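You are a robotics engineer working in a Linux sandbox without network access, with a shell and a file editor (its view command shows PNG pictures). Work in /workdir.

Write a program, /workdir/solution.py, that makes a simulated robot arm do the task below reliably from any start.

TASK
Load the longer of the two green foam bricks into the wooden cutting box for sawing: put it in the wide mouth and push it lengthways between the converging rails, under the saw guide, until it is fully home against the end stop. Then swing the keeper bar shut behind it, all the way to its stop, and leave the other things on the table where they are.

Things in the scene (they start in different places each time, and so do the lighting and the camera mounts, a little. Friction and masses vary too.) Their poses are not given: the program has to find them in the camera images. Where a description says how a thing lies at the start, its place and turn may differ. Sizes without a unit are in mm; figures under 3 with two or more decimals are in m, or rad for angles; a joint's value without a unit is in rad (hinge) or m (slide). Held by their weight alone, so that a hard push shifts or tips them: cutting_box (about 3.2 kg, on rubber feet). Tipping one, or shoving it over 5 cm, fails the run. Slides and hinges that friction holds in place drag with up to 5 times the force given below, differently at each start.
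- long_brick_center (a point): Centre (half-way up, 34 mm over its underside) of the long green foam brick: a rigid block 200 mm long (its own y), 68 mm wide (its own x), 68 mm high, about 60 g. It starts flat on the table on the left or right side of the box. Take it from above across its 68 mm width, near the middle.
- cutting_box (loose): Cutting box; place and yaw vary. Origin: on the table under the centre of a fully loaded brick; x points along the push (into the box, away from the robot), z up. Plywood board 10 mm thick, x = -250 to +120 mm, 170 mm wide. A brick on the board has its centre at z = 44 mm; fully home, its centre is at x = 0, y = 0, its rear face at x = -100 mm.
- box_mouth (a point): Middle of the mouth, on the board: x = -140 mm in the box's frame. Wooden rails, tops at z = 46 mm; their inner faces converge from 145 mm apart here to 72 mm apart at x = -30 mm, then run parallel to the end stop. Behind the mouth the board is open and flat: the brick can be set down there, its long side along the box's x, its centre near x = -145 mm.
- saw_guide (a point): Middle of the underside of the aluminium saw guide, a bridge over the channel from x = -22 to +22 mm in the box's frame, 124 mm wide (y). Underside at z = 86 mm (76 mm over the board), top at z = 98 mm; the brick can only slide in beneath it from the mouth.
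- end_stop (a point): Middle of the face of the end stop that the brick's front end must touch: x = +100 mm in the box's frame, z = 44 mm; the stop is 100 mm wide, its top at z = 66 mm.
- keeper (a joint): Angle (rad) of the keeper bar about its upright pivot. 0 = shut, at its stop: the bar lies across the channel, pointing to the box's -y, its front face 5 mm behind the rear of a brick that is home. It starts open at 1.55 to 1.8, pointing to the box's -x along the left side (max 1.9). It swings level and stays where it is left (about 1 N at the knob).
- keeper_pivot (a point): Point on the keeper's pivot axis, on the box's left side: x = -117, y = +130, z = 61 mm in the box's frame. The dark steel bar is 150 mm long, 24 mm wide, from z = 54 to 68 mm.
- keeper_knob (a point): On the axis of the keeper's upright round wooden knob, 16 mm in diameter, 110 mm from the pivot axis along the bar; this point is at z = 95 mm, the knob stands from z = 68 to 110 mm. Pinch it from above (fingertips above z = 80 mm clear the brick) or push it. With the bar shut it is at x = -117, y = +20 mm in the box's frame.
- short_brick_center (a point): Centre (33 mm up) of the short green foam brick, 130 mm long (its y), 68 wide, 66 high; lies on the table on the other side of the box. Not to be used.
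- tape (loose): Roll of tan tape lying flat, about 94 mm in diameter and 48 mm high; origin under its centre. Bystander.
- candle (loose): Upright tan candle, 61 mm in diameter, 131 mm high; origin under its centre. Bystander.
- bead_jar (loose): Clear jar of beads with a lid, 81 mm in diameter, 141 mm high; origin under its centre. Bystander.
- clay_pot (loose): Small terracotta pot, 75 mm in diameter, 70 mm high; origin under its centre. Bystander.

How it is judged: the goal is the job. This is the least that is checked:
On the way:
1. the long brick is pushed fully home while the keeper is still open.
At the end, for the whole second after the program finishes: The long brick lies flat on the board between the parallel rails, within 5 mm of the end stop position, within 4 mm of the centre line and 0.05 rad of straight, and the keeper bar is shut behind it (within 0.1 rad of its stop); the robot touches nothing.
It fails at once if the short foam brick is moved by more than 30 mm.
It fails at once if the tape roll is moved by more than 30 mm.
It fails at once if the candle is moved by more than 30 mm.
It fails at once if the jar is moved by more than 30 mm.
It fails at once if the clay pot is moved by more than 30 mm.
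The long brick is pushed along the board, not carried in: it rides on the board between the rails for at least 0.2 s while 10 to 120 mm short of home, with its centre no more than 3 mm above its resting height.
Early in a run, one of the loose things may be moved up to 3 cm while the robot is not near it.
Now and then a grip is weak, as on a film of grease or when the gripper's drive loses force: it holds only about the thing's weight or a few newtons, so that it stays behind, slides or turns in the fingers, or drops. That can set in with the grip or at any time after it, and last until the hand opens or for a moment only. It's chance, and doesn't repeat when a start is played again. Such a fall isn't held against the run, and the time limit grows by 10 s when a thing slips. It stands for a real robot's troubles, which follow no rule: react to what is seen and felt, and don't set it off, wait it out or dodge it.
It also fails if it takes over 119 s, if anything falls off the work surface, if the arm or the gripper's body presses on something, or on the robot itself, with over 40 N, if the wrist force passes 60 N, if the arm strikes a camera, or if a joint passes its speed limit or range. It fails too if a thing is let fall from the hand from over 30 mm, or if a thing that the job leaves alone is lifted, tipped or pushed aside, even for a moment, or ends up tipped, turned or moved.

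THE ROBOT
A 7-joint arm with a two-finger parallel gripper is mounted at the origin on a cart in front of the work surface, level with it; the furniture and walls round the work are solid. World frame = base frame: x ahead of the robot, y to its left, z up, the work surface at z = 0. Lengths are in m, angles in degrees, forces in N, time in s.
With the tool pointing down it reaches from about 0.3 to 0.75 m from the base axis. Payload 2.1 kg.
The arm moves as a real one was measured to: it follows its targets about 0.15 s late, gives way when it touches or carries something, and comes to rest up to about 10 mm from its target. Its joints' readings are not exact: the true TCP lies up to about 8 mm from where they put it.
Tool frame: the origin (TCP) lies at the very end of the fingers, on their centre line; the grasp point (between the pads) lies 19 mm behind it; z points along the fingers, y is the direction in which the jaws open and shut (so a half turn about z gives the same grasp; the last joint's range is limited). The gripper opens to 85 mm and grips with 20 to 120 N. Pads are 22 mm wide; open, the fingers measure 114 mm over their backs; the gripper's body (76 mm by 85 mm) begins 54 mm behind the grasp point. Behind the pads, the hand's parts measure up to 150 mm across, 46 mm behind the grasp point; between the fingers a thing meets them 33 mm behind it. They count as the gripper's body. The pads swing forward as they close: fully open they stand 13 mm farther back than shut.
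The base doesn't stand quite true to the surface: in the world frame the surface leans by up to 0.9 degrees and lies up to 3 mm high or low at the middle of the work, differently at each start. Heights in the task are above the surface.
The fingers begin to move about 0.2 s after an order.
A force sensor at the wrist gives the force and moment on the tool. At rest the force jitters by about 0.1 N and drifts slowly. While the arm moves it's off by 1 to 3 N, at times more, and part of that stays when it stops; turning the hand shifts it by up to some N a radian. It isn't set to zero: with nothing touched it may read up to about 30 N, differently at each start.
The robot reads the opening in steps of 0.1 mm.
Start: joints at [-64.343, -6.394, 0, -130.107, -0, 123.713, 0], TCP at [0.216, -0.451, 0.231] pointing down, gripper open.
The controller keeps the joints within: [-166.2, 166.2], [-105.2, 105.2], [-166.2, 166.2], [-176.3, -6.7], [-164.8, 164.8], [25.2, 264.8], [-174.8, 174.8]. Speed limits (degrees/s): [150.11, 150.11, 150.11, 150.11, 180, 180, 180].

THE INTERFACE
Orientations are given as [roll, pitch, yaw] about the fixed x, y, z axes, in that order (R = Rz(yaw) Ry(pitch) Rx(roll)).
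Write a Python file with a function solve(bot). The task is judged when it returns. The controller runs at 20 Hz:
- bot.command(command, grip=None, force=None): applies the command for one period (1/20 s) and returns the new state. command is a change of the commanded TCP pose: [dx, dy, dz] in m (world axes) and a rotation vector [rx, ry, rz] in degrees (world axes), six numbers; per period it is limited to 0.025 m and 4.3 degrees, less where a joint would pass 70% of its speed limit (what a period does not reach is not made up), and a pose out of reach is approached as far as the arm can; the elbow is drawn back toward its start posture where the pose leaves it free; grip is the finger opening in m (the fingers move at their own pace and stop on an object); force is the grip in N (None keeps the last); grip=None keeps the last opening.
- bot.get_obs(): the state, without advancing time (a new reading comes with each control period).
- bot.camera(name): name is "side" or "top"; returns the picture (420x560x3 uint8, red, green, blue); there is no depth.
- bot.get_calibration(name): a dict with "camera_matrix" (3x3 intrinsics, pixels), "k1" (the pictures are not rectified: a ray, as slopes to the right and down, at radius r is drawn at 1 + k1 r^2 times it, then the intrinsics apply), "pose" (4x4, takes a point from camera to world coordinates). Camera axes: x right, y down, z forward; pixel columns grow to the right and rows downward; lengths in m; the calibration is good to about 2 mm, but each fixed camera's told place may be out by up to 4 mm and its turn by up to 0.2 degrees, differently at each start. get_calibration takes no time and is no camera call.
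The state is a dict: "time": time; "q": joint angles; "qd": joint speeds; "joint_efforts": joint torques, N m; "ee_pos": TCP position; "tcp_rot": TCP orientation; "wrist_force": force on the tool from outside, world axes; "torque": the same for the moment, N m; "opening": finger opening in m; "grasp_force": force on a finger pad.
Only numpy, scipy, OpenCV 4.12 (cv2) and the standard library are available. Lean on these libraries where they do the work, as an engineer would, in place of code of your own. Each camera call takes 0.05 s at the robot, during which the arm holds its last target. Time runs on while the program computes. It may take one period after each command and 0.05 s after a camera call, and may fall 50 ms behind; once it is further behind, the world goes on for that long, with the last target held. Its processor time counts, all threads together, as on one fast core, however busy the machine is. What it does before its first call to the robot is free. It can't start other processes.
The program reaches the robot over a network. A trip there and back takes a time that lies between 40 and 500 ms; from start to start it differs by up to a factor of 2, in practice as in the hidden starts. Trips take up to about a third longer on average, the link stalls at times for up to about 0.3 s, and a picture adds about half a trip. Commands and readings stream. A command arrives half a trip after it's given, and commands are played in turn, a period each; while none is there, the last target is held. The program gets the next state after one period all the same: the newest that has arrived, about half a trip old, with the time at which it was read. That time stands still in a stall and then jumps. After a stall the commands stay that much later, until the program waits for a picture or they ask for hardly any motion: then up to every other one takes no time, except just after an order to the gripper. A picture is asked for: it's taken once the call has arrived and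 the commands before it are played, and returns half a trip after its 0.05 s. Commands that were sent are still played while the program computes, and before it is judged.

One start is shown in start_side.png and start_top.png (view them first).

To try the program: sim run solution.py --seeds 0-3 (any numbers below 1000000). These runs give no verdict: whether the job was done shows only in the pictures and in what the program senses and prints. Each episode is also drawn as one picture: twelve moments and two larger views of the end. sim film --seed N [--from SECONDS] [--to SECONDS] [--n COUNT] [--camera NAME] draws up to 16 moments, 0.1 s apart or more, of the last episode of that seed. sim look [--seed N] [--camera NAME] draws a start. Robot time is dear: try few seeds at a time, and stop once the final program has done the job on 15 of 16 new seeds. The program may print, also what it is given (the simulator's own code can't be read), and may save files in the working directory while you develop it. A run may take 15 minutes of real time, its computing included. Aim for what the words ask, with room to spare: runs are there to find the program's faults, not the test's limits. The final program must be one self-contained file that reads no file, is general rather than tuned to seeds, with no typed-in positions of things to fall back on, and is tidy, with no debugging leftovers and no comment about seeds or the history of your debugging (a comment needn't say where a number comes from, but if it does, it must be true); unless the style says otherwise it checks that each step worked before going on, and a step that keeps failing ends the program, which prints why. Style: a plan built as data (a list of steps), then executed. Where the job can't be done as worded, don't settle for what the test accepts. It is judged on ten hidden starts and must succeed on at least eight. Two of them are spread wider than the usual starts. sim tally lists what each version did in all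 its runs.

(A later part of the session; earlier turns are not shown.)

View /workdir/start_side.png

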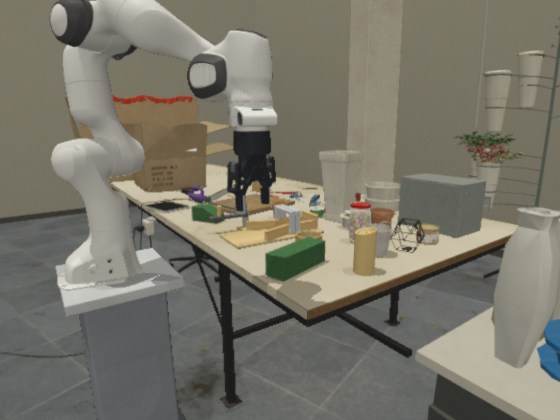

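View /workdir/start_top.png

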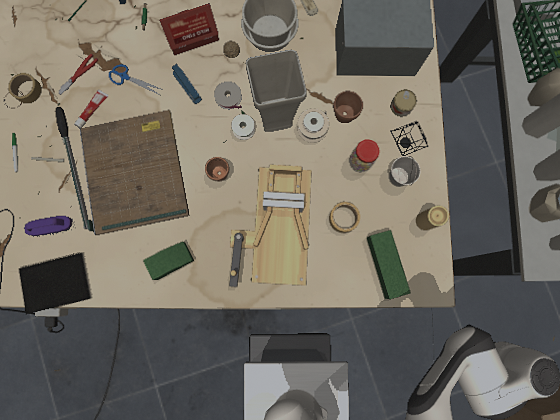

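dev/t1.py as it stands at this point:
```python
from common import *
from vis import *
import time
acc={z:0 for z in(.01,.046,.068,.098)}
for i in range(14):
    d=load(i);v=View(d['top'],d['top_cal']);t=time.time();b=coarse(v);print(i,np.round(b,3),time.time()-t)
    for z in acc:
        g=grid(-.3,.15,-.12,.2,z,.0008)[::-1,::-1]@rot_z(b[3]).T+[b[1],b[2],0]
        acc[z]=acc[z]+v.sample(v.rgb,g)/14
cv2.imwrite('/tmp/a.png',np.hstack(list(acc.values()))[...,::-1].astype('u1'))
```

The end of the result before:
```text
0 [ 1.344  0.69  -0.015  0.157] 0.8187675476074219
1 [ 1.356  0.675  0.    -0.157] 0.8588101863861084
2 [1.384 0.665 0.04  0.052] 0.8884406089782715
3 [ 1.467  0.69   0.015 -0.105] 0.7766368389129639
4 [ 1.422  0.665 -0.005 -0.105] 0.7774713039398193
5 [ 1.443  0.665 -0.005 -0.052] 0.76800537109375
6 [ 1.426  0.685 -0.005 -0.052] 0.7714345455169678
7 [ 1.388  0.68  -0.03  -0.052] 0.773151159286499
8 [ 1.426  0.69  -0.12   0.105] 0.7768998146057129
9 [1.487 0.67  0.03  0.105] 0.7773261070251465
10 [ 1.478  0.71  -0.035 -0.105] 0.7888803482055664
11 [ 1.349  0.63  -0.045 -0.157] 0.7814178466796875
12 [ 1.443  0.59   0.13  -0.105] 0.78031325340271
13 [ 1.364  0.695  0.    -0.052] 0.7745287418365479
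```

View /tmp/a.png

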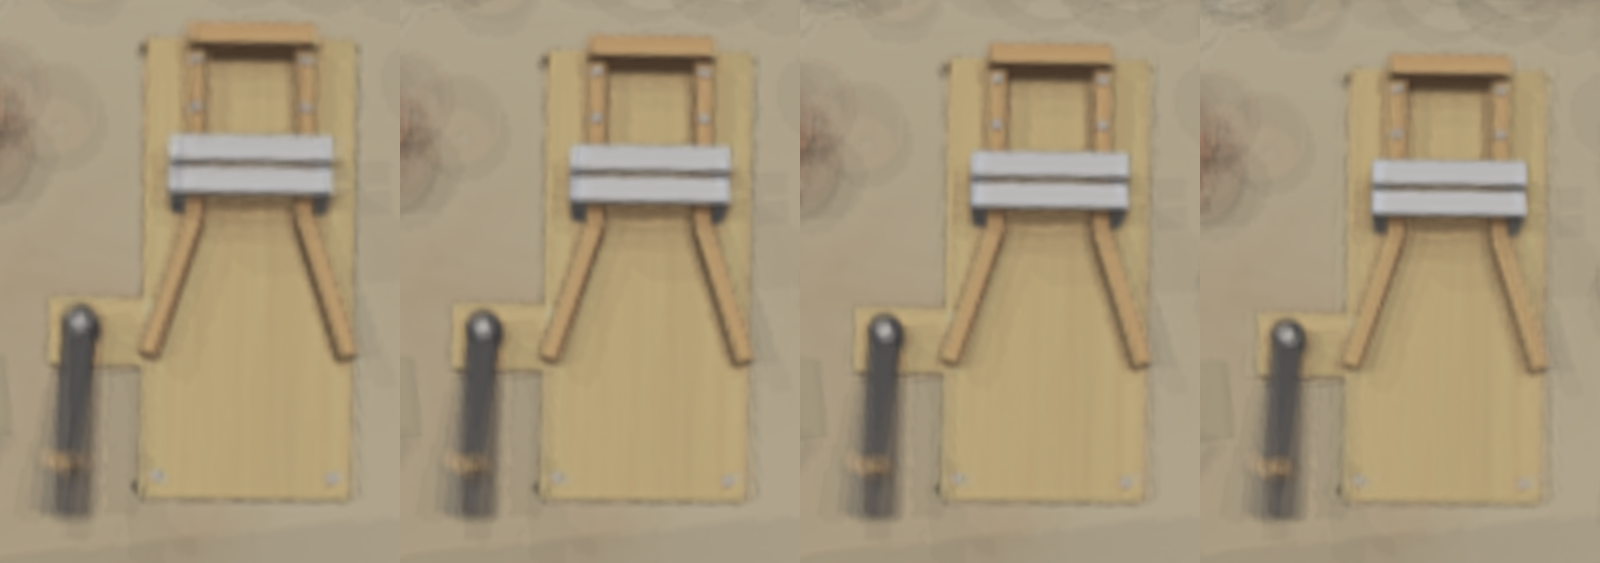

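```bash
cd /workdir; cat > dev/mot.py <<'E'
import numpy as np, pickle
from scipy.spatial.transform import Rotation as Ro
def solve(bot):
    o=bot.get_obs(); S={'p':o['ee_pos'].copy(),'yaw':o['tcp_rot'][2]}; log=[]; ims=[]
    def step(d,dy=0,g=None):
        o=bot.command([*d,0,0,dy],g); S['p']=S['p']+d; S['yaw']+=dy
        log.append([o['time'],*S['p'],S['yaw'],*o['ee_pos'],*o['tcp_rot'],*o['wrist_force'],*o['torque'],o['opening'],abs(o['qd']).max()]); return o
    def mv(p,yaw,T,g=None,w=20):
        n=int(T*20);s=np.linspace(0,1,n+1);s=np.diff(s**3*(10-15*s+6*s*s));d=np.array(p)-S['p'];dy=yaw-S['yaw']
        for k in s: step(d*k,dy*k,g)
        for k in range(w): o=step(np.zeros(3))
        o=bot.get_obs();print(o['time'],p,np.round((o['ee_pos']-S['p'])*1000,1),np.round(o['tcp_rot'],2),np.round(o['wrist_force'],1),np.round(o['q']))
    def pic():
        t=bot.get_obs()['time'];ims.append((bot.camera('top'),bot.camera('side')));print('pic',bot.get_obs()['time']-t,step(np.zeros(3))['time']-t)
    mv([.27,-.2,.25],0,1.6);pic()
    mv([.27,.2,.25],0,2);pic()
    mv([.42,-.2,.12],0,2.2,0.0);pic()
    mv([.423,-.2,.12],0,.3)
    mv([.426,-.197,.12],0,.3)
    mv([.40,-.197,.12],0,.8)
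    mv([.40,-.197,.03],0,1.2)
    f0=bot.get_obs()['wrist_force'][2]
    for k in range(120):
        o=step(np.array([0,0,-.0008]))
        if o['wrist_force'][2]-f0>8:break
    mv(S['p'],0,.1);pic()
    mv([.40,-.197,.1],0,1,0.085)
    pickle.dump((np.array(log),ims),open('/workdir/data/mot.pkl','wb'))
E
sim run dev/mot.py --seeds 0; python3 -c "import matplotlib" ; cd dev; python3 -c "
import pickle,numpy as np,cv2
np.set_printoptions(precision=3,suppress=True,linewidth=200)
L,ims=pickle.load(open('../data/mot.pkl','rb'))
cv2.imwrite('/tmp/a.png',np.vstack([np.hstack([i[k] for i in ims]) for k in (0,1)])[...,::-1])
import matplotlib.pyplot as p
f,a=p.subplots(5,1,figsize=(16,13),sharex=True);t=L[:,0]
a[0].plot(t,L[:,1:4],'--');a[0].plot(t,L[:,5:8]);a[1].plot(t,(L[:,5:8]-L[:,1:4])*1000);a[1].set_ylim(-20,20);a[2].plot(t,L[:,11:14]-L[0,11:14]);a[3].plot(t,L[:,14:17]-L[0,14:17]);a[4].plot(t,L[:,17]*100);a[4].plot(t,L[:,18]);a[4].set_ylim(0,10)
[x.grid() for x in a];p.tight_layout();p.savefig('/tmp/b.png')"
```

View /tmp/a.png

View /tmp/b.png

```text
seed 0: ran (25.2 s)
  peaks (forces smoothed over 0.04 s; joint_speed as a share of its limit): {'wrist_N': 12.05, 'joint_speed': 0.31}
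  printed:
    2.4833 [0.27, -0.2, 0.25] [ 2.5 -4.9 -1.9] [179.33   0.37  -0.63] [  1.4   6.4 -12.5] [ -41.  -37.    4. -155.    2.  118.  -38.]
    pic 0.7250000000000001 0.7667000000000002
    6.25 [0.27, 0.2, 0.25] [-4.  -2.8  1.2] [179.96   0.72   0.4 ] [  1.5   6.4 -12.4] [  10.  -43.   25. -155.   18.  113.   20.]
    pic 0.6917 0.75
    10.1833 [0.42, -0.2, 0.12] [-4.9  1.   1. ] [179.61   0.9   -0.28] [  1.5   6.4 -12.3] [ -10.   -2.  -15. -143.   -2.  141.  -24.]
    pic 0.6750000000000007 0.7250000000000014
    12.2167 [0.423, -0.2, 0.12] [-5.6  1.2  1.7] [179.54   0.78  -0.29] [  1.5   6.6 -12.3] [ -16.   -2.   -9. -143.   -2.  141.  -24.]
    13.5333 [0.426, -0.197, 0.12] [-5.6  1.   1.7] [1.7954e+02 7.5000e-01 3.0000e-02] [  1.5   6.5 -12.3] [ -19.   -2.   -6. -143.   -1.  141.  -24.]
    15.325 [0.4, -0.197, 0.12] [-0.6 -0.7 -3. ] [-179.96    1.61   -0.39] [  1.6   6.4 -12.3] [ -22.   -3.   -4. -145.   -1.  141.  -25.]
    17.5333 [0.4, -0.197, 0.03] [-5.   1.3  1.3] [179.78   1.11  -0.24] [  1.5   6.4 -12.3] [ -24.    9.   -2. -148.   -1.  156.  -25.]
    20.8583 [ 0.4   -0.197 -0.006] [-6.2  2.  10.3] [179.87   1.11  -0.24] [-3.   8.7 -1.2] [ -25.   13.   -2. -148.   -1.  160.  -25.]
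    pic 0.7749999999999986 0.8083999999999989
    23.6333 [0.4, -0.197, 0.1] [ 2.7 -1.6 -1.3] [179.42  -0.3   -0.38] [  1.7   6.4 -12.2] [ -25.   -1.   -1. -147.   -1.  147.  -25.]
seed 0 drawn, picture: /workdir/pics/film_15_0.png
1 run
Traceback (most recent call last):
  File "<string>", line 1, in <module>
    import matplotlib
ModuleNotFoundError: No module named 'matplotlib'
Traceback (most recent call last):
  File "<string>", line 6, in <module>
    import matplotlib.pyplot as p
ModuleNotFoundError: No module named 'matplotlib'
```

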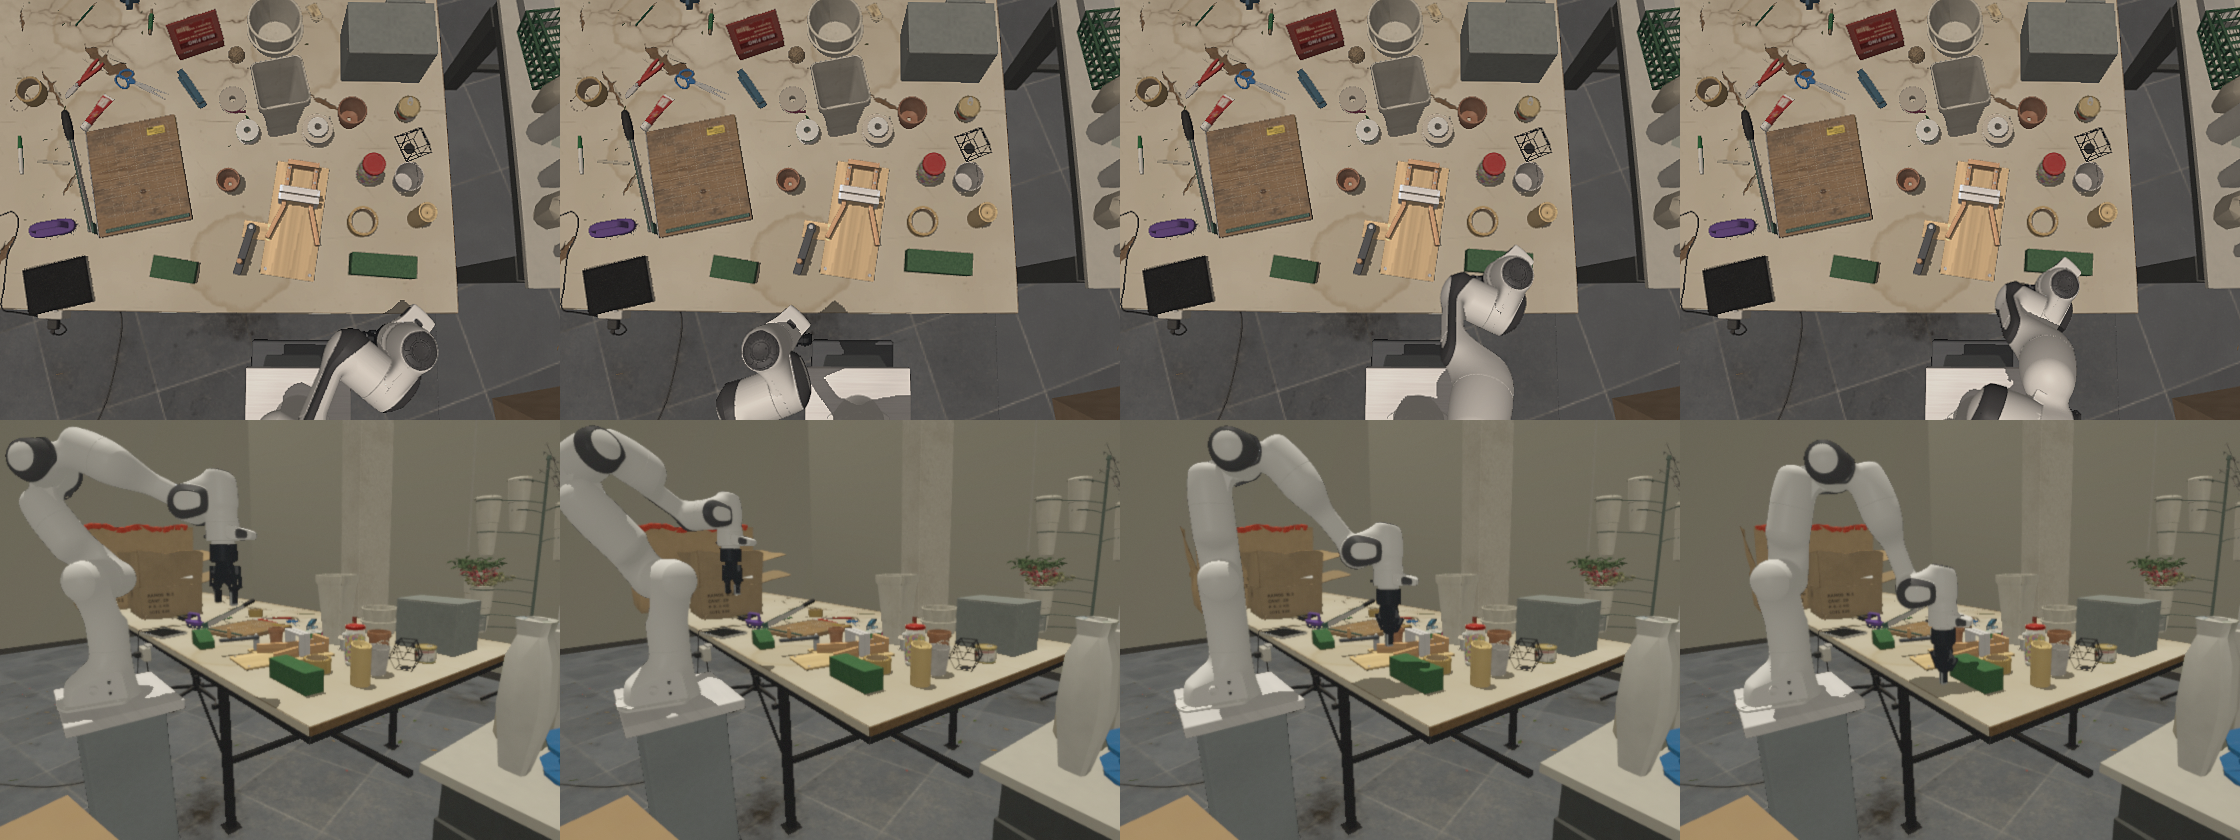

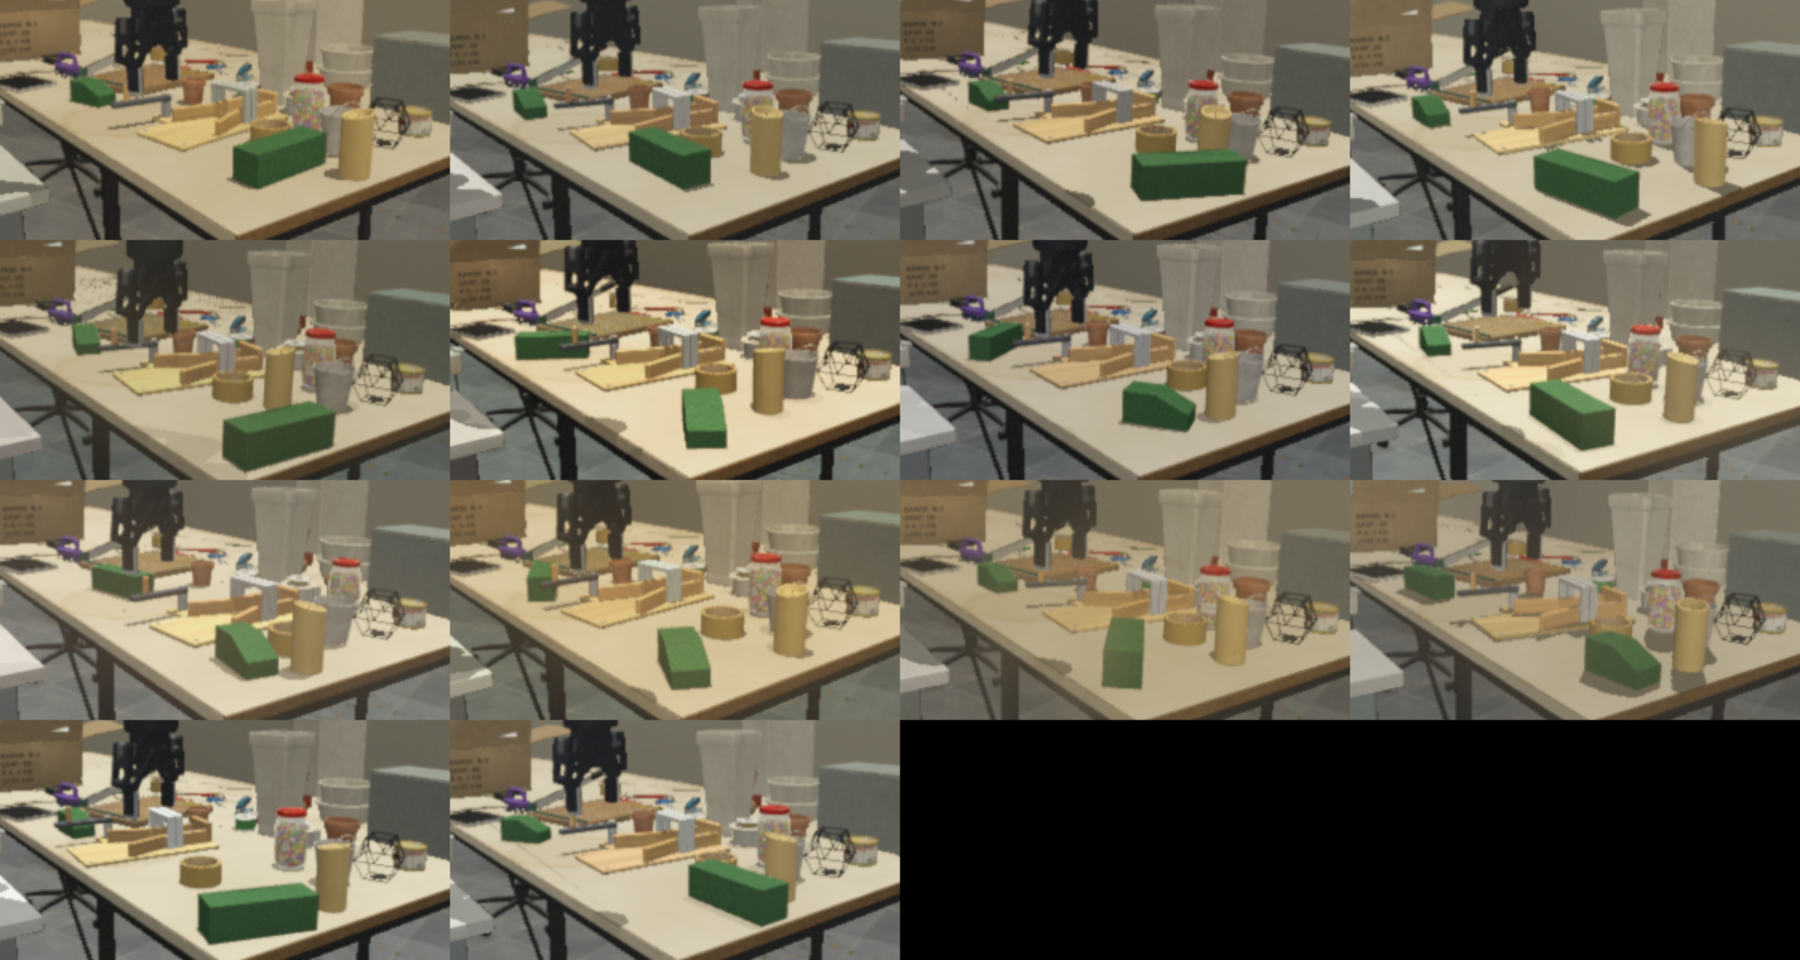

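```bash
cd /workdir/dev; python3 -c "
import pickle,numpy as np
np.set_printoptions(precision=2,suppress=True,linewidth=200)
L,ims=pickle.load(open('../data/mot.pkl','rb'))
for i,l in enumerate(L):
  if i%3==0 or 19<l[0]<20.5: print('%.2f'%l[0],np.round(l[1:4]*1000,0),(l[5:8]-l[1:4])*1000,l[11:14]-L[0,11:14],l[14:17]-L[0,14:17],'%.1f %.2f'%(l[17]*1000,l[18]))
"
```

```text
0.00 [ 216. -450.  231.] [-0.02 -0.07 -0.01] [0. 0. 0.] [0. 0. 0.] 85.4 0.15
0.11 [ 217. -446.  232.] [-0.92 -4.06 -0.31] [ 0.02  0.03 -0.01] [0.01 0.   0.  ] 85.4 0.13
0.24 [ 220. -432.  233.] [ -3.93 -18.37  -1.4 ] [ 0.   -0.02 -0.01] [0.   0.01 0.01] 85.4 0.08
0.41 [ 226. -405.  235.] [ -9.36 -44.59  -3.73] [-0.64 -0.41  0.46] [-0.03  0.03  0.01] 85.4 2.60
0.56 [ 234. -368.  237.] [-13.5  -75.79  -9.09] [-0.71 -0.3  -0.65] [-0.09  0.01 -0.  ] 85.4 12.94
0.68 [ 243. -325.  241.] [ -16.97 -105.76  -13.39] [-1.65 -0.76 -0.17] [-0.12  0.03  0.01] 85.4 25.01
0.86 [ 252. -282.  244.] [ -15.53 -113.33  -13.59] [-0.11 -2.07 -0.29] [-0.1  -0.01 -0.02] 85.4 37.51
0.99 [ 260. -245.  247.] [ -15.19 -113.35  -11.94] [-1.07 -0.02 -0.5 ] [-0.08 -0.01 -0.03] 85.4 43.22
1.16 [ 266. -218.  249.] [-10.73 -89.5   -8.83] [-0.7   0.36 -0.02] [-0.04 -0.02 -0.04] 85.4 42.89
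1.28 [ 269. -204.  250.] [ -7.49 -68.65  -6.81] [-2.52  0.33  0.31] [-0.02 -0.01 -0.04] 85.4 37.51
1.47 [ 270. -200.  250.] [ -1.79 -32.72  -3.63] [-1.52  0.26 -0.25] [ 0.01 -0.01 -0.04] 85.4 24.43
1.61 [ 270. -200.  250.] [  0.63 -15.28  -2.1 ] [-2.05  0.77  0.5 ] [-0.03  0.02 -0.06] 85.4 15.98
1.75 [ 270. -200.  250.] [ 1.8  -7.38 -1.73] [-2.03 -0.04 -0.2 ] [-0.05  0.02 -0.06] 85.4 7.44
1.89 [ 270. -200.  250.] [ 1.9  -5.79 -2.01] [-1.97 -0.84 -0.12] [-0.07  0.02 -0.07] 85.4 2.97
2.05 [ 270. -200.  250.] [ 1.7  -5.98 -2.05] [-2.08 -0.96 -0.22] [-0.1   0.03 -0.06] 85.4 1.48
2.20 [ 270. -200.  250.] [ 1.93 -5.71 -1.98] [-2.35 -0.92 -0.15] [-0.08  0.03 -0.07] 85.4 1.76
2.33 [ 270. -200.  250.] [ 2.27 -5.28 -1.93] [-2.23 -0.77 -0.14] [-0.08  0.02 -0.06] 85.4 1.64
2.48 [ 270. -200.  250.] [ 2.55 -4.89 -1.89] [-2.34 -0.96 -0.19] [-0.09  0.03 -0.05] 85.4 1.56
3.36 [ 270. -200.  250.] [ 3.23 -4.3  -1.9 ] [-2.2  -0.95 -0.16] [-0.1   0.04 -0.05] 85.4 0.08
3.50 [ 270. -194.  250.] [  3.24 -10.25  -1.89] [-2.14 -0.89 -0.16] [-0.11  0.04 -0.05] 85.4 0.08
3.63 [ 270. -177.  250.] [  3.31 -26.9   -1.88] [-2.35 -1.03 -0.37] [-0.11  0.04 -0.06] 85.4 0.82
3.80 [ 270. -147.  250.] [  3.83 -54.64  -2.48] [-2.11 -1.48  0.17] [-0.15  0.04 -0.04] 85.4 3.79
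3.96 [ 270. -106.  250.] [  3.64 -87.11  -3.82] [-2.53 -1.64 -0.3 ] [-0.21  0.04 -0.07] 85.4 11.91
4.09 [270. -55. 250.] [   4.56 -117.74   -4.13] [-2.15 -2.62  0.14] [-0.22  0.02 -0.06] 85.4 19.00
4.25 [270.   0. 250.] [   6.64 -133.31   -3.23] [-2.05 -2.66  0.6 ] [-0.2  -0.03 -0.06] 85.4 30.45
4.39 [270.  55. 250.] [   7.19 -142.66   -1.85] [-2.9  -0.54 -0.18] [-0.17 -0.03 -0.07] 85.4 39.42
4.56 [270. 106. 250.] [   6.45 -131.73   -0.23] [-1.47  0.14 -0.84] [-0.13 -0.   -0.07] 85.4 47.45
4.70 [270. 147. 250.] [   5.23 -119.7     0.54] [-2.37 -1.93  0.64] [-0.08 -0.01 -0.06] 85.4 49.74
4.85 [270. 177. 250.] [  1.77 -97.07  -1.11] [-1.9  -1.18 -0.91] [-0.04  0.04 -0.05] 85.4 46.96
4.99 [270. 194. 250.] [ -2.84 -72.57   0.79] [-1.3  -0.35  0.08] [-0.03  0.05 -0.06] 85.4 41.06
5.16 [270. 200. 250.] [ -5.75 -42.08   3.33] [-3.55 -0.82 -1.19] [ 0.01  0.07 -0.06] 85.4 31.88
5.28 [270. 200. 250.] [ -5.29 -24.14   2.89] [-2.38 -0.91 -0.12] [-0.03  0.06 -0.04] 85.4 23.11
5.44 [270. 200. 250.] [-4.57 -6.73  0.02] [-2.36 -0.29  0.05] [-0.02  0.02 -0.06] 85.4 15.49
5.61 [270. 200. 250.] [-3.71 -3.06 -1.26] [-2.11 -0.65 -0.05] [-0.08 -0.01 -0.07] 85.4 12.35
5.74 [270. 200. 250.] [-3.52 -3.56 -0.49] [-1.99 -1.18  0.13] [-0.11  0.01 -0.06] 85.4 13.39
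5.90 [270. 200. 250.] [-3.85 -3.28  0.55] [-2.2  -1.1   0.14] [-0.11  0.01 -0.06] 85.4 13.19
6.05 [270. 200. 250.] [-4.01 -2.94  1.06] [-2.25 -0.9  -0.05] [-0.09  0.02 -0.07] 85.4 12.15
6.20 [270. 200. 250.] [-3.99 -2.82  1.18] [-2.19 -0.88 -0.08] [-0.1  -0.01 -0.07] 85.4 11.42
7.05 [270. 200. 250.] [-4.5  -1.82  0.94] [-2.23 -0.88 -0.01] [-0.1  -0.   -0.06] 85.4 0.15
7.20 [271. 197. 249.] [-5.45  0.72  1.77] [-2.24 -0.78 -0.12] [-0.1  -0.01 -0.05] 85.4 0.08
7.33 [275. 187. 246.] [-8.99 10.34  5.16] [-2.05 -0.79 -0.07] [-0.11  0.   -0.06] 85.4 3.57
7.47 [282. 168. 239.] [-15.91  29.16  12.06] [-2.36 -0.45  0.03] [-0.07 -0.01 -0.06] 76.6 8.31
7.65 [294. 137. 230.] [-24.77  52.68  19.92] [-2.94 -0.39  0.07] [-0.03  0.01 -0.07] 51.6 13.50
7.78 [309.  97. 217.] [-34.72  79.43  28.56] [-2.07  0.38  0.12] [-0.04  0.   -0.06] 30.9 19.50
7.95 [326.  51. 201.] [-42.87  99.97  34.44] [-2.9   0.4   0.61] [-0.01  0.02 -0.06] 4.7 29.86
8.09 [345.   0. 185.] [-49.84 117.86  40.02] [-2.72  0.28  0.59] [-0.03  0.   -0.06] 0.0 32.48
8.24 [364. -51. 169.] [-52.66 124.56  43.19] [-1.96 -0.21  0.53] [-0.08  0.01 -0.06] 0.0 38.79
8.40 [381. -97. 153.] [-51.71 120.17  43.01] [-1.94 -1.18  1.53] [-0.11  0.01 -0.06] 0.0 42.47
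8.53 [ 396. -137.  140.] [-51.85 116.23  41.33] [-2.47 -0.18 -0.81] [-0.13  0.04 -0.06] 0.0 42.72
8.70 [ 408. -168.  131.] [-43.29  94.26  35.48] [-2.33 -2.15  0.43] [-0.17  0.05 -0.05] 0.0 44.86
8.86 [ 415. -187.  124.] [-33.2   68.07  27.32] [-2.86 -1.3  -1.44] [-0.18  0.03 -0.05] 0.0 44.50
8.99 [ 419. -197.  121.] [-25.36  44.66  18.9 ] [-2.39 -2.46  0.86] [-0.17  0.02 -0.06] 0.0 37.73
9.15 [ 420. -200.  120.] [-15.42  20.95   9.14] [-1.53 -1.47  0.04] [-0.15 -0.01 -0.05] 0.0 25.62
9.28 [ 420. -200.  120.] [-9.39  8.22  3.58] [-1.76 -1.39 -0.23] [-0.14 -0.01 -0.05] 0.0 14.74
9.44 [ 420. -200.  120.] [-6.25  1.03  0.76] [-2.26 -1.06  0.17] [-0.13 -0.   -0.06] 0.0 4.11
9.59 [ 420. -200.  120.] [-5.26  0.62  0.66] [-1.95 -0.94  0.11] [-0.11 -0.01 -0.06] 0.0 5.71
9.75 [ 420. -200.  120.] [-4.89  1.32  0.75] [-2.29 -0.95  0.01] [-0.1   0.   -0.06] 0.0 5.77
9.91 [ 420. -200.  120.] [-4.91  1.09  0.86] [-2.34 -0.9  -0.02] [-0.09  0.01 -0.06] 0.0 5.72
10.05 [ 420. -200.  120.] [-4.99  0.95  0.88] [-2.33 -0.96 -0.01] [-0.1   0.01 -0.05] 0.0 5.31
10.18 [ 420. -200.  120.] [-4.93  0.97  0.96] [-2.24 -0.9  -0.01] [-0.1   0.01 -0.05] 0.0 5.08
11.03 [ 421. -200.  120.] [-5.58  0.81  1.08] [-2.29 -0.92  0.09] [-0.1   0.01 -0.07] 0.0 0.10
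11.18 [ 423. -200.  120.] [-7.82  0.8   1.1 ] [-2.24 -0.88 -0.01] [-0.08  0.   -0.06] 0.0 0.59
11.34 [ 423. -200.  120.] [-7.84  1.01  1.09] [-2.36 -0.87 -0.11] [-0.11  0.01 -0.07] 0.0 3.05
11.47 [ 423. -200.  120.] [-6.82  1.36  1.66] [-2.27 -0.91 -0.51] [-0.09  0.02 -0.07] 0.0 3.91
11.61 [ 423. -200.  120.] [-5.59  1.49  2.11] [-2.31 -0.85  0.04] [-0.09  0.   -0.05] 0.0 3.74
11.78 [ 423. -200.  120.] [-5.6   1.32  1.77] [-2.13 -0.93 -0.05] [-0.09  0.01 -0.06] 0.0 3.64
11.93 [ 423. -200.  120.] [-5.66  1.22  1.67] [-2.12 -0.87 -0.04] [-0.09  0.01 -0.07] 0.0 3.45
12.08 [ 423. -200.  120.] [-5.62  1.22  1.71] [-2.2  -0.84 -0.  ] [-0.09  0.   -0.07] 0.0 3.23
12.22 [ 423. -200.  120.] [-5.62  1.23  1.71] [-2.26 -0.76 -0.07] [-0.09  0.01 -0.06] 0.0 3.07
12.38 [ 424. -198.  120.] [-7.13 -0.31  1.74] [-2.22 -0.73 -0.17] [-0.09  0.01 -0.06] 0.0 2.84
12.53 [ 426. -197.  120.] [-8.61 -1.86  1.78] [-2.19 -0.73 -0.02] [-0.1   0.01 -0.06] 0.0 2.75
12.68 [ 426. -197.  120.] [-8.19 -1.37  1.85] [-2.47 -1.15 -0.13] [-0.09  0.03 -0.07] 0.0 3.43
12.82 [ 426. -197.  120.] [-6.29  0.76  1.99] [-2.16 -0.74 -0.08] [-0.07  0.   -0.06] 0.0 3.42
12.96 [ 426. -197.  120.] [-5.35  1.63  1.83] [-2.1  -0.87  0.16] [-0.09 -0.   -0.06] 0.0 2.17
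13.12 [ 426. -197.  120.] [-5.61  1.01  1.61] [-2.29 -0.88  0.1 ] [-0.1   0.01 -0.05] 0.0 2.45
13.28 [ 426. -197.  120.] [-5.64  0.83  1.65] [-2.26 -0.88 -0.12] [-0.11  0.02 -0.07] 0.0 2.11
13.43 [ 426. -197.  120.] [-5.61  0.96  1.63] [-2.38 -0.84  0.09] [-0.1   0.01 -0.06] 0.0 1.93
13.58 [ 426. -197.  120.] [-5.55  0.9   1.66] [-2.29 -0.85  0.04] [-0.09  0.02 -0.06] 0.0 1.73
13.72 [ 423. -197.  120.] [-2.91  0.88  1.67] [-2.35 -0.9   0.02] [-0.11  0.02 -0.06] 0.0 1.72
13.89 [ 416. -197.  120.] [4.38 0.85 1.67] [-2.25 -0.86 -0.02] [-0.1   0.02 -0.07] 0.0 1.56
14.03 [ 407. -197.  120.] [13.14  0.63  1.67] [-2.37 -0.85  0.01] [-0.08  0.01 -0.06] 0.0 1.86
14.18 [ 401. -197.  120.] [17.35 -0.68  0.99] [-2.01 -0.52  0.51] [-0.09 -0.03 -0.06] 0.0 2.66
14.33 [ 400. -197.  120.] [11.54 -1.8  -3.24] [-1.99 -0.78  0.28] [-0.1  -0.02 -0.06] 0.0 5.28
14.47 [ 400. -197.  120.] [ 4.39 -2.16 -5.66] [-2.18 -0.9  -0.15] [-0.12 -0.01 -0.07] 0.0 5.85
14.61 [ 400. -197.  120.] [ 0.58 -1.84 -4.69] [-2.3  -1.09  0.09] [-0.12 -0.   -0.06] 0.0 4.90
14.78 [ 400. -197.  120.] [-0.36 -0.9  -2.92] [-2.19 -0.74  0.19] [-0.1  -0.01 -0.07] 0.0 1.45
14.92 [ 400. -197.  120.] [-0.5  -0.6  -2.94] [-2.02 -0.98 -0.2 ] [-0.11 -0.02 -0.06] 0.0 1.35
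15.08 [ 400. -197.  120.] [-0.61 -0.7  -2.98] [-2.19 -0.76 -0.02] [-0.11 -0.02 -0.07] 0.0 1.23
15.23 [ 400. -197.  120.] [-0.66 -0.79 -2.99] [-2.08 -1.03 -0.08] [-0.11 -0.02 -0.06] 0.0 1.13
15.34 [ 400. -197.  120.] [-0.63 -0.77 -2.9 ] [-2.19 -0.88 -0.08] [-0.12 -0.02 -0.07] 0.0 1.17
15.53 [ 400. -197.  117.] [-0.67 -0.79  0.22] [-2.2  -0.92 -0.09] [-0.11 -0.02 -0.06] 0.0 1.06
15.68 [ 400. -197.  106.] [-0.67 -0.83 10.74] [-2.01 -0.94  0.04] [-0.1  -0.02 -0.07] 0.0 1.00
15.83 [ 400. -197.   89.] [-1.   -0.69 27.82] [-1.86 -0.82  0.17] [-0.11 -0.04 -0.05] 0.0 2.11
15.99 [ 400. -197.   68.] [-3.03  0.32 45.09] [-2.32 -0.85  0.74] [-0.11 -0.01 -0.05] 0.0 9.73
16.12 [ 400. -197.   49.] [-5.34  1.41 55.66] [-1.84 -0.79  1.15] [-0.1  -0.   -0.07] 0.0 17.78
16.26 [ 400. -197.   36.] [-6.92  2.15 51.23] [-2.09 -1.17  0.03] [-0.09  0.02 -0.07] 0.0 23.43
16.40 [ 400. -197.   30.] [-7.16  2.24 35.46] [-3.12 -1.4   0.36] [-0.09 -0.   -0.07] 0.0 23.51
16.57 [ 400. -197.   30.] [-7.17  2.2  13.33] [-2.51 -0.96 -0.52] [-0.09 -0.02 -0.06] 0.0 16.68
16.72 [ 400. -197.   30.] [-7.11  2.11  3.06] [-2.39 -0.28 -0.62] [-0.1   0.   -0.06] 0.0 7.59
16.88 [ 400. -197.   30.] [-6.09  1.65  0.79] [-2.1  -0.85  0.31] [-0.08  0.   -0.06] 0.0 0.80
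17.04 [ 400. -197.   30.] [-5.14  1.23  1.34] [-2.26 -1.04  0.31] [-0.1   0.   -0.07] 0.0 0.63
17.18 [ 400. -197.   30.] [-5.11  1.22  1.35] [-2.3  -0.85  0.06] [-0.09 -0.   -0.06] 0.0 0.62
17.33 [ 400. -197.   30.] [-5.06  1.27  1.35] [-2.26 -0.84  0.03] [-0.1   0.   -0.06] 0.0 0.54
17.48 [ 400. -197.   30.] [-5.03  1.32  1.36] [-2.23 -0.88 -0.09] [-0.1  -0.01 -0.07] 0.0 0.57
17.62 [ 400. -197.   28.] [-5.05  1.35  2.93] [-2.24 -0.91 -0.01] [-0.1  -0.   -0.06] 0.0 0.50
17.78 [ 400. -197.   26.] [-5.03  1.34  5.35] [-2.27 -0.93  0.02] [-0.1   0.01 -0.07] 0.0 0.52
17.92 [ 400. -197.   24.] [-5.03  1.38  7.74] [-2.3  -0.85  0.07] [-0.1  -0.   -0.07] 0.0 0.49
18.04 [ 400. -197.   21.] [-5.12  1.46  9.91] [-2.28 -0.88  0.22] [-0.09 -0.01 -0.06] 0.0 0.90
18.23 [ 400. -197.   19.] [-5.42  1.62  9.79] [-2.44 -1.23 -0.07] [-0.09 -0.01 -0.05] 0.0 2.98
18.36 [ 400. -197.   16.] [-5.64  1.72  9.75] [-2.16 -0.95  0.41] [-0.09 -0.01 -0.05] 0.0 3.16
18.54 [ 400. -197.   14.] [-5.78  1.8   9.03] [-2.34 -0.83  0.41] [-0.1  -0.01 -0.07] 0.0 2.66
18.68 [ 400. -197.   12.] [-5.94  1.86  9.27] [-2.34 -0.7   0.1 ] [-0.1   0.   -0.05] 0.0 2.56
18.83 [ 400. -197.    9.] [-6.06  1.92  9.41] [-2.3  -0.39  0.14] [-0.09 -0.01 -0.06] 0.0 2.58
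18.98 [ 400. -197.    7.] [-6.22  1.98  9.46] [-2.09 -1.   -0.02] [-0.1   0.   -0.07] 0.0 2.70
19.03 [ 400. -197.    6.] [-6.26  2.01  9.46] [-2.3  -0.86  0.15] [-0.08 -0.   -0.06] 0.0 2.63
19.07 [ 400. -197.    5.] [-6.29  2.02  9.72] [-2.42 -0.97  0.02] [-0.09 -0.01 -0.07] 0.0 2.74
19.13 [ 400. -197.    4.] [-6.26  2.02  9.5 ] [-2.3  -1.04  0.18] [-0.1   0.   -0.06] 0.0 2.75
19.18 [ 400. -197.    4.] [-6.27  2.04  9.5 ] [-2.47 -0.86  0.37] [-0.09 -0.   -0.06] 0.0 2.69
19.23 [ 400. -197.    3.] [-6.25  2.02  9.54] [-2.48 -0.61  0.27] [-0.09 -0.   -0.06] 0.0 2.82
19.28 [ 400. -197.    2.] [-6.28  2.01  9.52] [-2.45 -0.76 -0.01] [-0.09 -0.   -0.06] 0.0 2.67
19.33 [ 400. -197.    1.] [-6.27  2.03  9.53] [-2.44 -0.96 -0.27] [-0.1  -0.   -0.07] 0.0 2.71
19.38 [ 400. -197.    0.] [-6.23  2.    9.58] [-2.35 -0.91 -0.08] [-0.09 -0.01 -0.06] 0.0 2.82
19.44 [ 400. -197.   -0.] [-6.26  2.01  9.42] [-2.31 -0.66 -0.  ] [-0.1  -0.01 -0.05] 0.0 2.72
19.48 [ 400. -197.   -1.] [-6.21  1.99  9.6 ] [-2.36 -0.84  0.01] [-0.09  0.   -0.07] 0.0 2.80
19.53 [ 400. -197.   -2.] [-6.23  1.98  9.58] [-2.31 -0.87  0.11] [-0.09 -0.   -0.06] 0.0 2.75
19.59 [ 400. -197.   -3.] [-6.25  2.02  9.44] [-2.09 -0.59  0.07] [-0.08 -0.02 -0.05] 0.0 2.84
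19.63 [ 400. -197.   -4.] [-6.23  2.01  9.58] [-2.23 -0.48  0.21] [-0.08 -0.   -0.06] 0.0 2.83
19.68 [ 400. -197.   -4.] [-6.26  1.98  9.7 ] [-2.26 -0.67  0.02] [-0.1   0.01 -0.07] 0.0 2.86
19.71 [ 400. -197.   -5.] [-6.23  1.97 10.01] [-2.29 -0.88  0.26] [-0.09 -0.   -0.06] 0.0 2.88
19.79 [ 400. -197.   -6.] [-6.12  1.94 10.28] [-6.72  1.51 10.99] [ 0.55  1.24 -0.06] -0.0 0.30
19.83 [ 400. -197.   -6.] [-6.11  1.95 10.29] [-6.67  1.47 10.54] [ 0.58  1.24 -0.05] -0.0 0.15
19.87 [ 400. -197.   -6.] [-6.12  1.94 10.29] [-6.74  1.24 10.26] [ 0.55  1.28 -0.05] -0.0 0.18
19.93 [ 400. -197.   -6.] [-6.13  1.93 10.27] [-6.67  1.39 10.21] [ 0.55  1.27 -0.05] -0.0 0.18
19.98 [ 400. -197.   -6.] [-6.12  1.94 10.28] [-6.7   1.33 10.1 ] [ 0.55  1.28 -0.06] -0.0 0.27
20.03 [ 400. -197.   -6.] [-6.15  1.89 10.28] [-6.68  1.37 10.23] [ 0.54  1.28 -0.06] -0.0 0.28
20.08 [ 400. -197.   -6.] [-6.15  1.98 10.26] [-6.79  1.41 10.36] [ 0.54  1.29 -0.06] -0.0 0.33
20.13 [ 400. -197.   -6.] [-6.16  1.92 10.25] [-6.81  1.43 10.87] [ 0.54  1.3  -0.06] -0.0 0.23
20.18 [ 400. -197.   -6.] [-6.14  1.92 10.28] [-6.74  1.45 10.84] [ 0.56  1.3  -0.07] -0.0 0.17
20.23 [ 400. -197.   -6.] [-6.13  1.91 10.28] [-6.74  1.4  10.84] [ 0.55  1.3  -0.05] -0.0 0.24
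20.27 [ 400. -197.   -6.] [-6.15  1.92 10.26] [-6.78  1.37 10.88] [ 0.56  1.3  -0.05] -0.0 0.13
20.32 [ 400. -197.   -6.] [-6.12  1.94 10.28] [-6.73  1.47 10.89] [ 0.55  1.31 -0.06] -0.0 0.20
20.38 [ 400. -197.   -6.] [-6.15  1.97 10.25] [-6.78  1.38 10.92] [ 0.54  1.3  -0.05] -0.0 0.16
20.43 [ 400. -197.   -6.] [-6.16  1.95 10.25] [-6.74  1.4  10.96] [ 0.54  1.31 -0.06] -0.0 0.16
20.48 [ 400. -197.   -6.] [-6.17  1.95 10.24] [-6.8   1.44 10.95] [ 0.55  1.31 -0.06] -0.0 0.16
20.62 [ 400. -197.   -6.] [-6.13  1.93 10.27] [-6.8   1.48 10.92] [ 0.55  1.31 -0.06] -0.0 0.17
20.78 [ 400. -197.   -6.] [-6.14  1.94 10.25] [-6.83  1.39 10.98] [ 0.55  1.32 -0.07] -0.0 0.30
21.67 [ 400. -197.   -6.] [-6.15  1.93 10.24] [-6.78  1.44 11.05] [ 0.55  1.31 -0.05] -0.0 0.09
21.82 [ 400. -197.   -3.] [-6.15  1.92  7.44] [-6.77  1.41 11.12] [ 0.54  1.31 -0.05] -0.0 0.06
21.96 [ 400. -197.   11.] [-6.13  1.95 -7.01] [-6.74  1.49 11.12] [ 0.54  1.31 -0.07] -0.0 0.11
22.11 [ 400. -197.   37.] [ -5.76   1.62 -32.69] [-3.28 -1.44  6.41] [-0.24  0.37 -0.05] 4.7 2.32
22.15 [ 400. -197.   66.] [ -5.19   1.07 -61.66] [-2.19 -1.51  1.1 ] [-0.29  0.   -0.05] 10.8 0.82
22.40 [ 400. -197.   89.] [  2.78  -2.24 -76.51] [-2.12 -0.56 -0.34] [-0.1  -0.01 -0.05] 48.1 11.40
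22.56 [ 400. -197.   99.] [  6.14  -3.72 -75.07] [-2.22 -0.9  -0.16] [-0.08  0.04 -0.06] 71.2 8.75
22.72 [ 400. -197.  100.] [  7.11  -4.03 -60.62] [-2.37 -0.88 -1.23] [-0.06  0.07 -0.06] 85.0 24.71
22.88 [ 400. -197.  100.] [  9.29  -4.89 -29.12] [-1.03 -0.13 -0.07] [-0.09  0.02 -0.04] 85.0 31.67
23.02 [ 400. -197.  100.] [ 7.87 -4.01 -4.98] [-2.99 -0.55  0.87] [-0.09  0.05 -0.04] 85.0 17.19
23.17 [ 400. -197.  100.] [ 5.66 -2.9   0.88] [-2.53 -0.59  0.62] [-0.09  0.06 -0.05] 85.0 1.52
23.32 [ 400. -197.  100.] [ 3.07 -1.64 -1.07] [-2.32 -0.66 -0.22] [-0.08  0.06 -0.05] 85.0 1.14
23.46 [ 400. -197.  100.] [ 2.73 -1.51 -1.32] [-2.11 -0.8  -0.1 ] [-0.08  0.04 -0.04] 85.0 0.12
23.62 [ 400. -197.  100.] [ 2.73 -1.55 -1.31] [-1.98 -0.87  0.02] [-0.09  0.04 -0.05] 85.0 0.08
```

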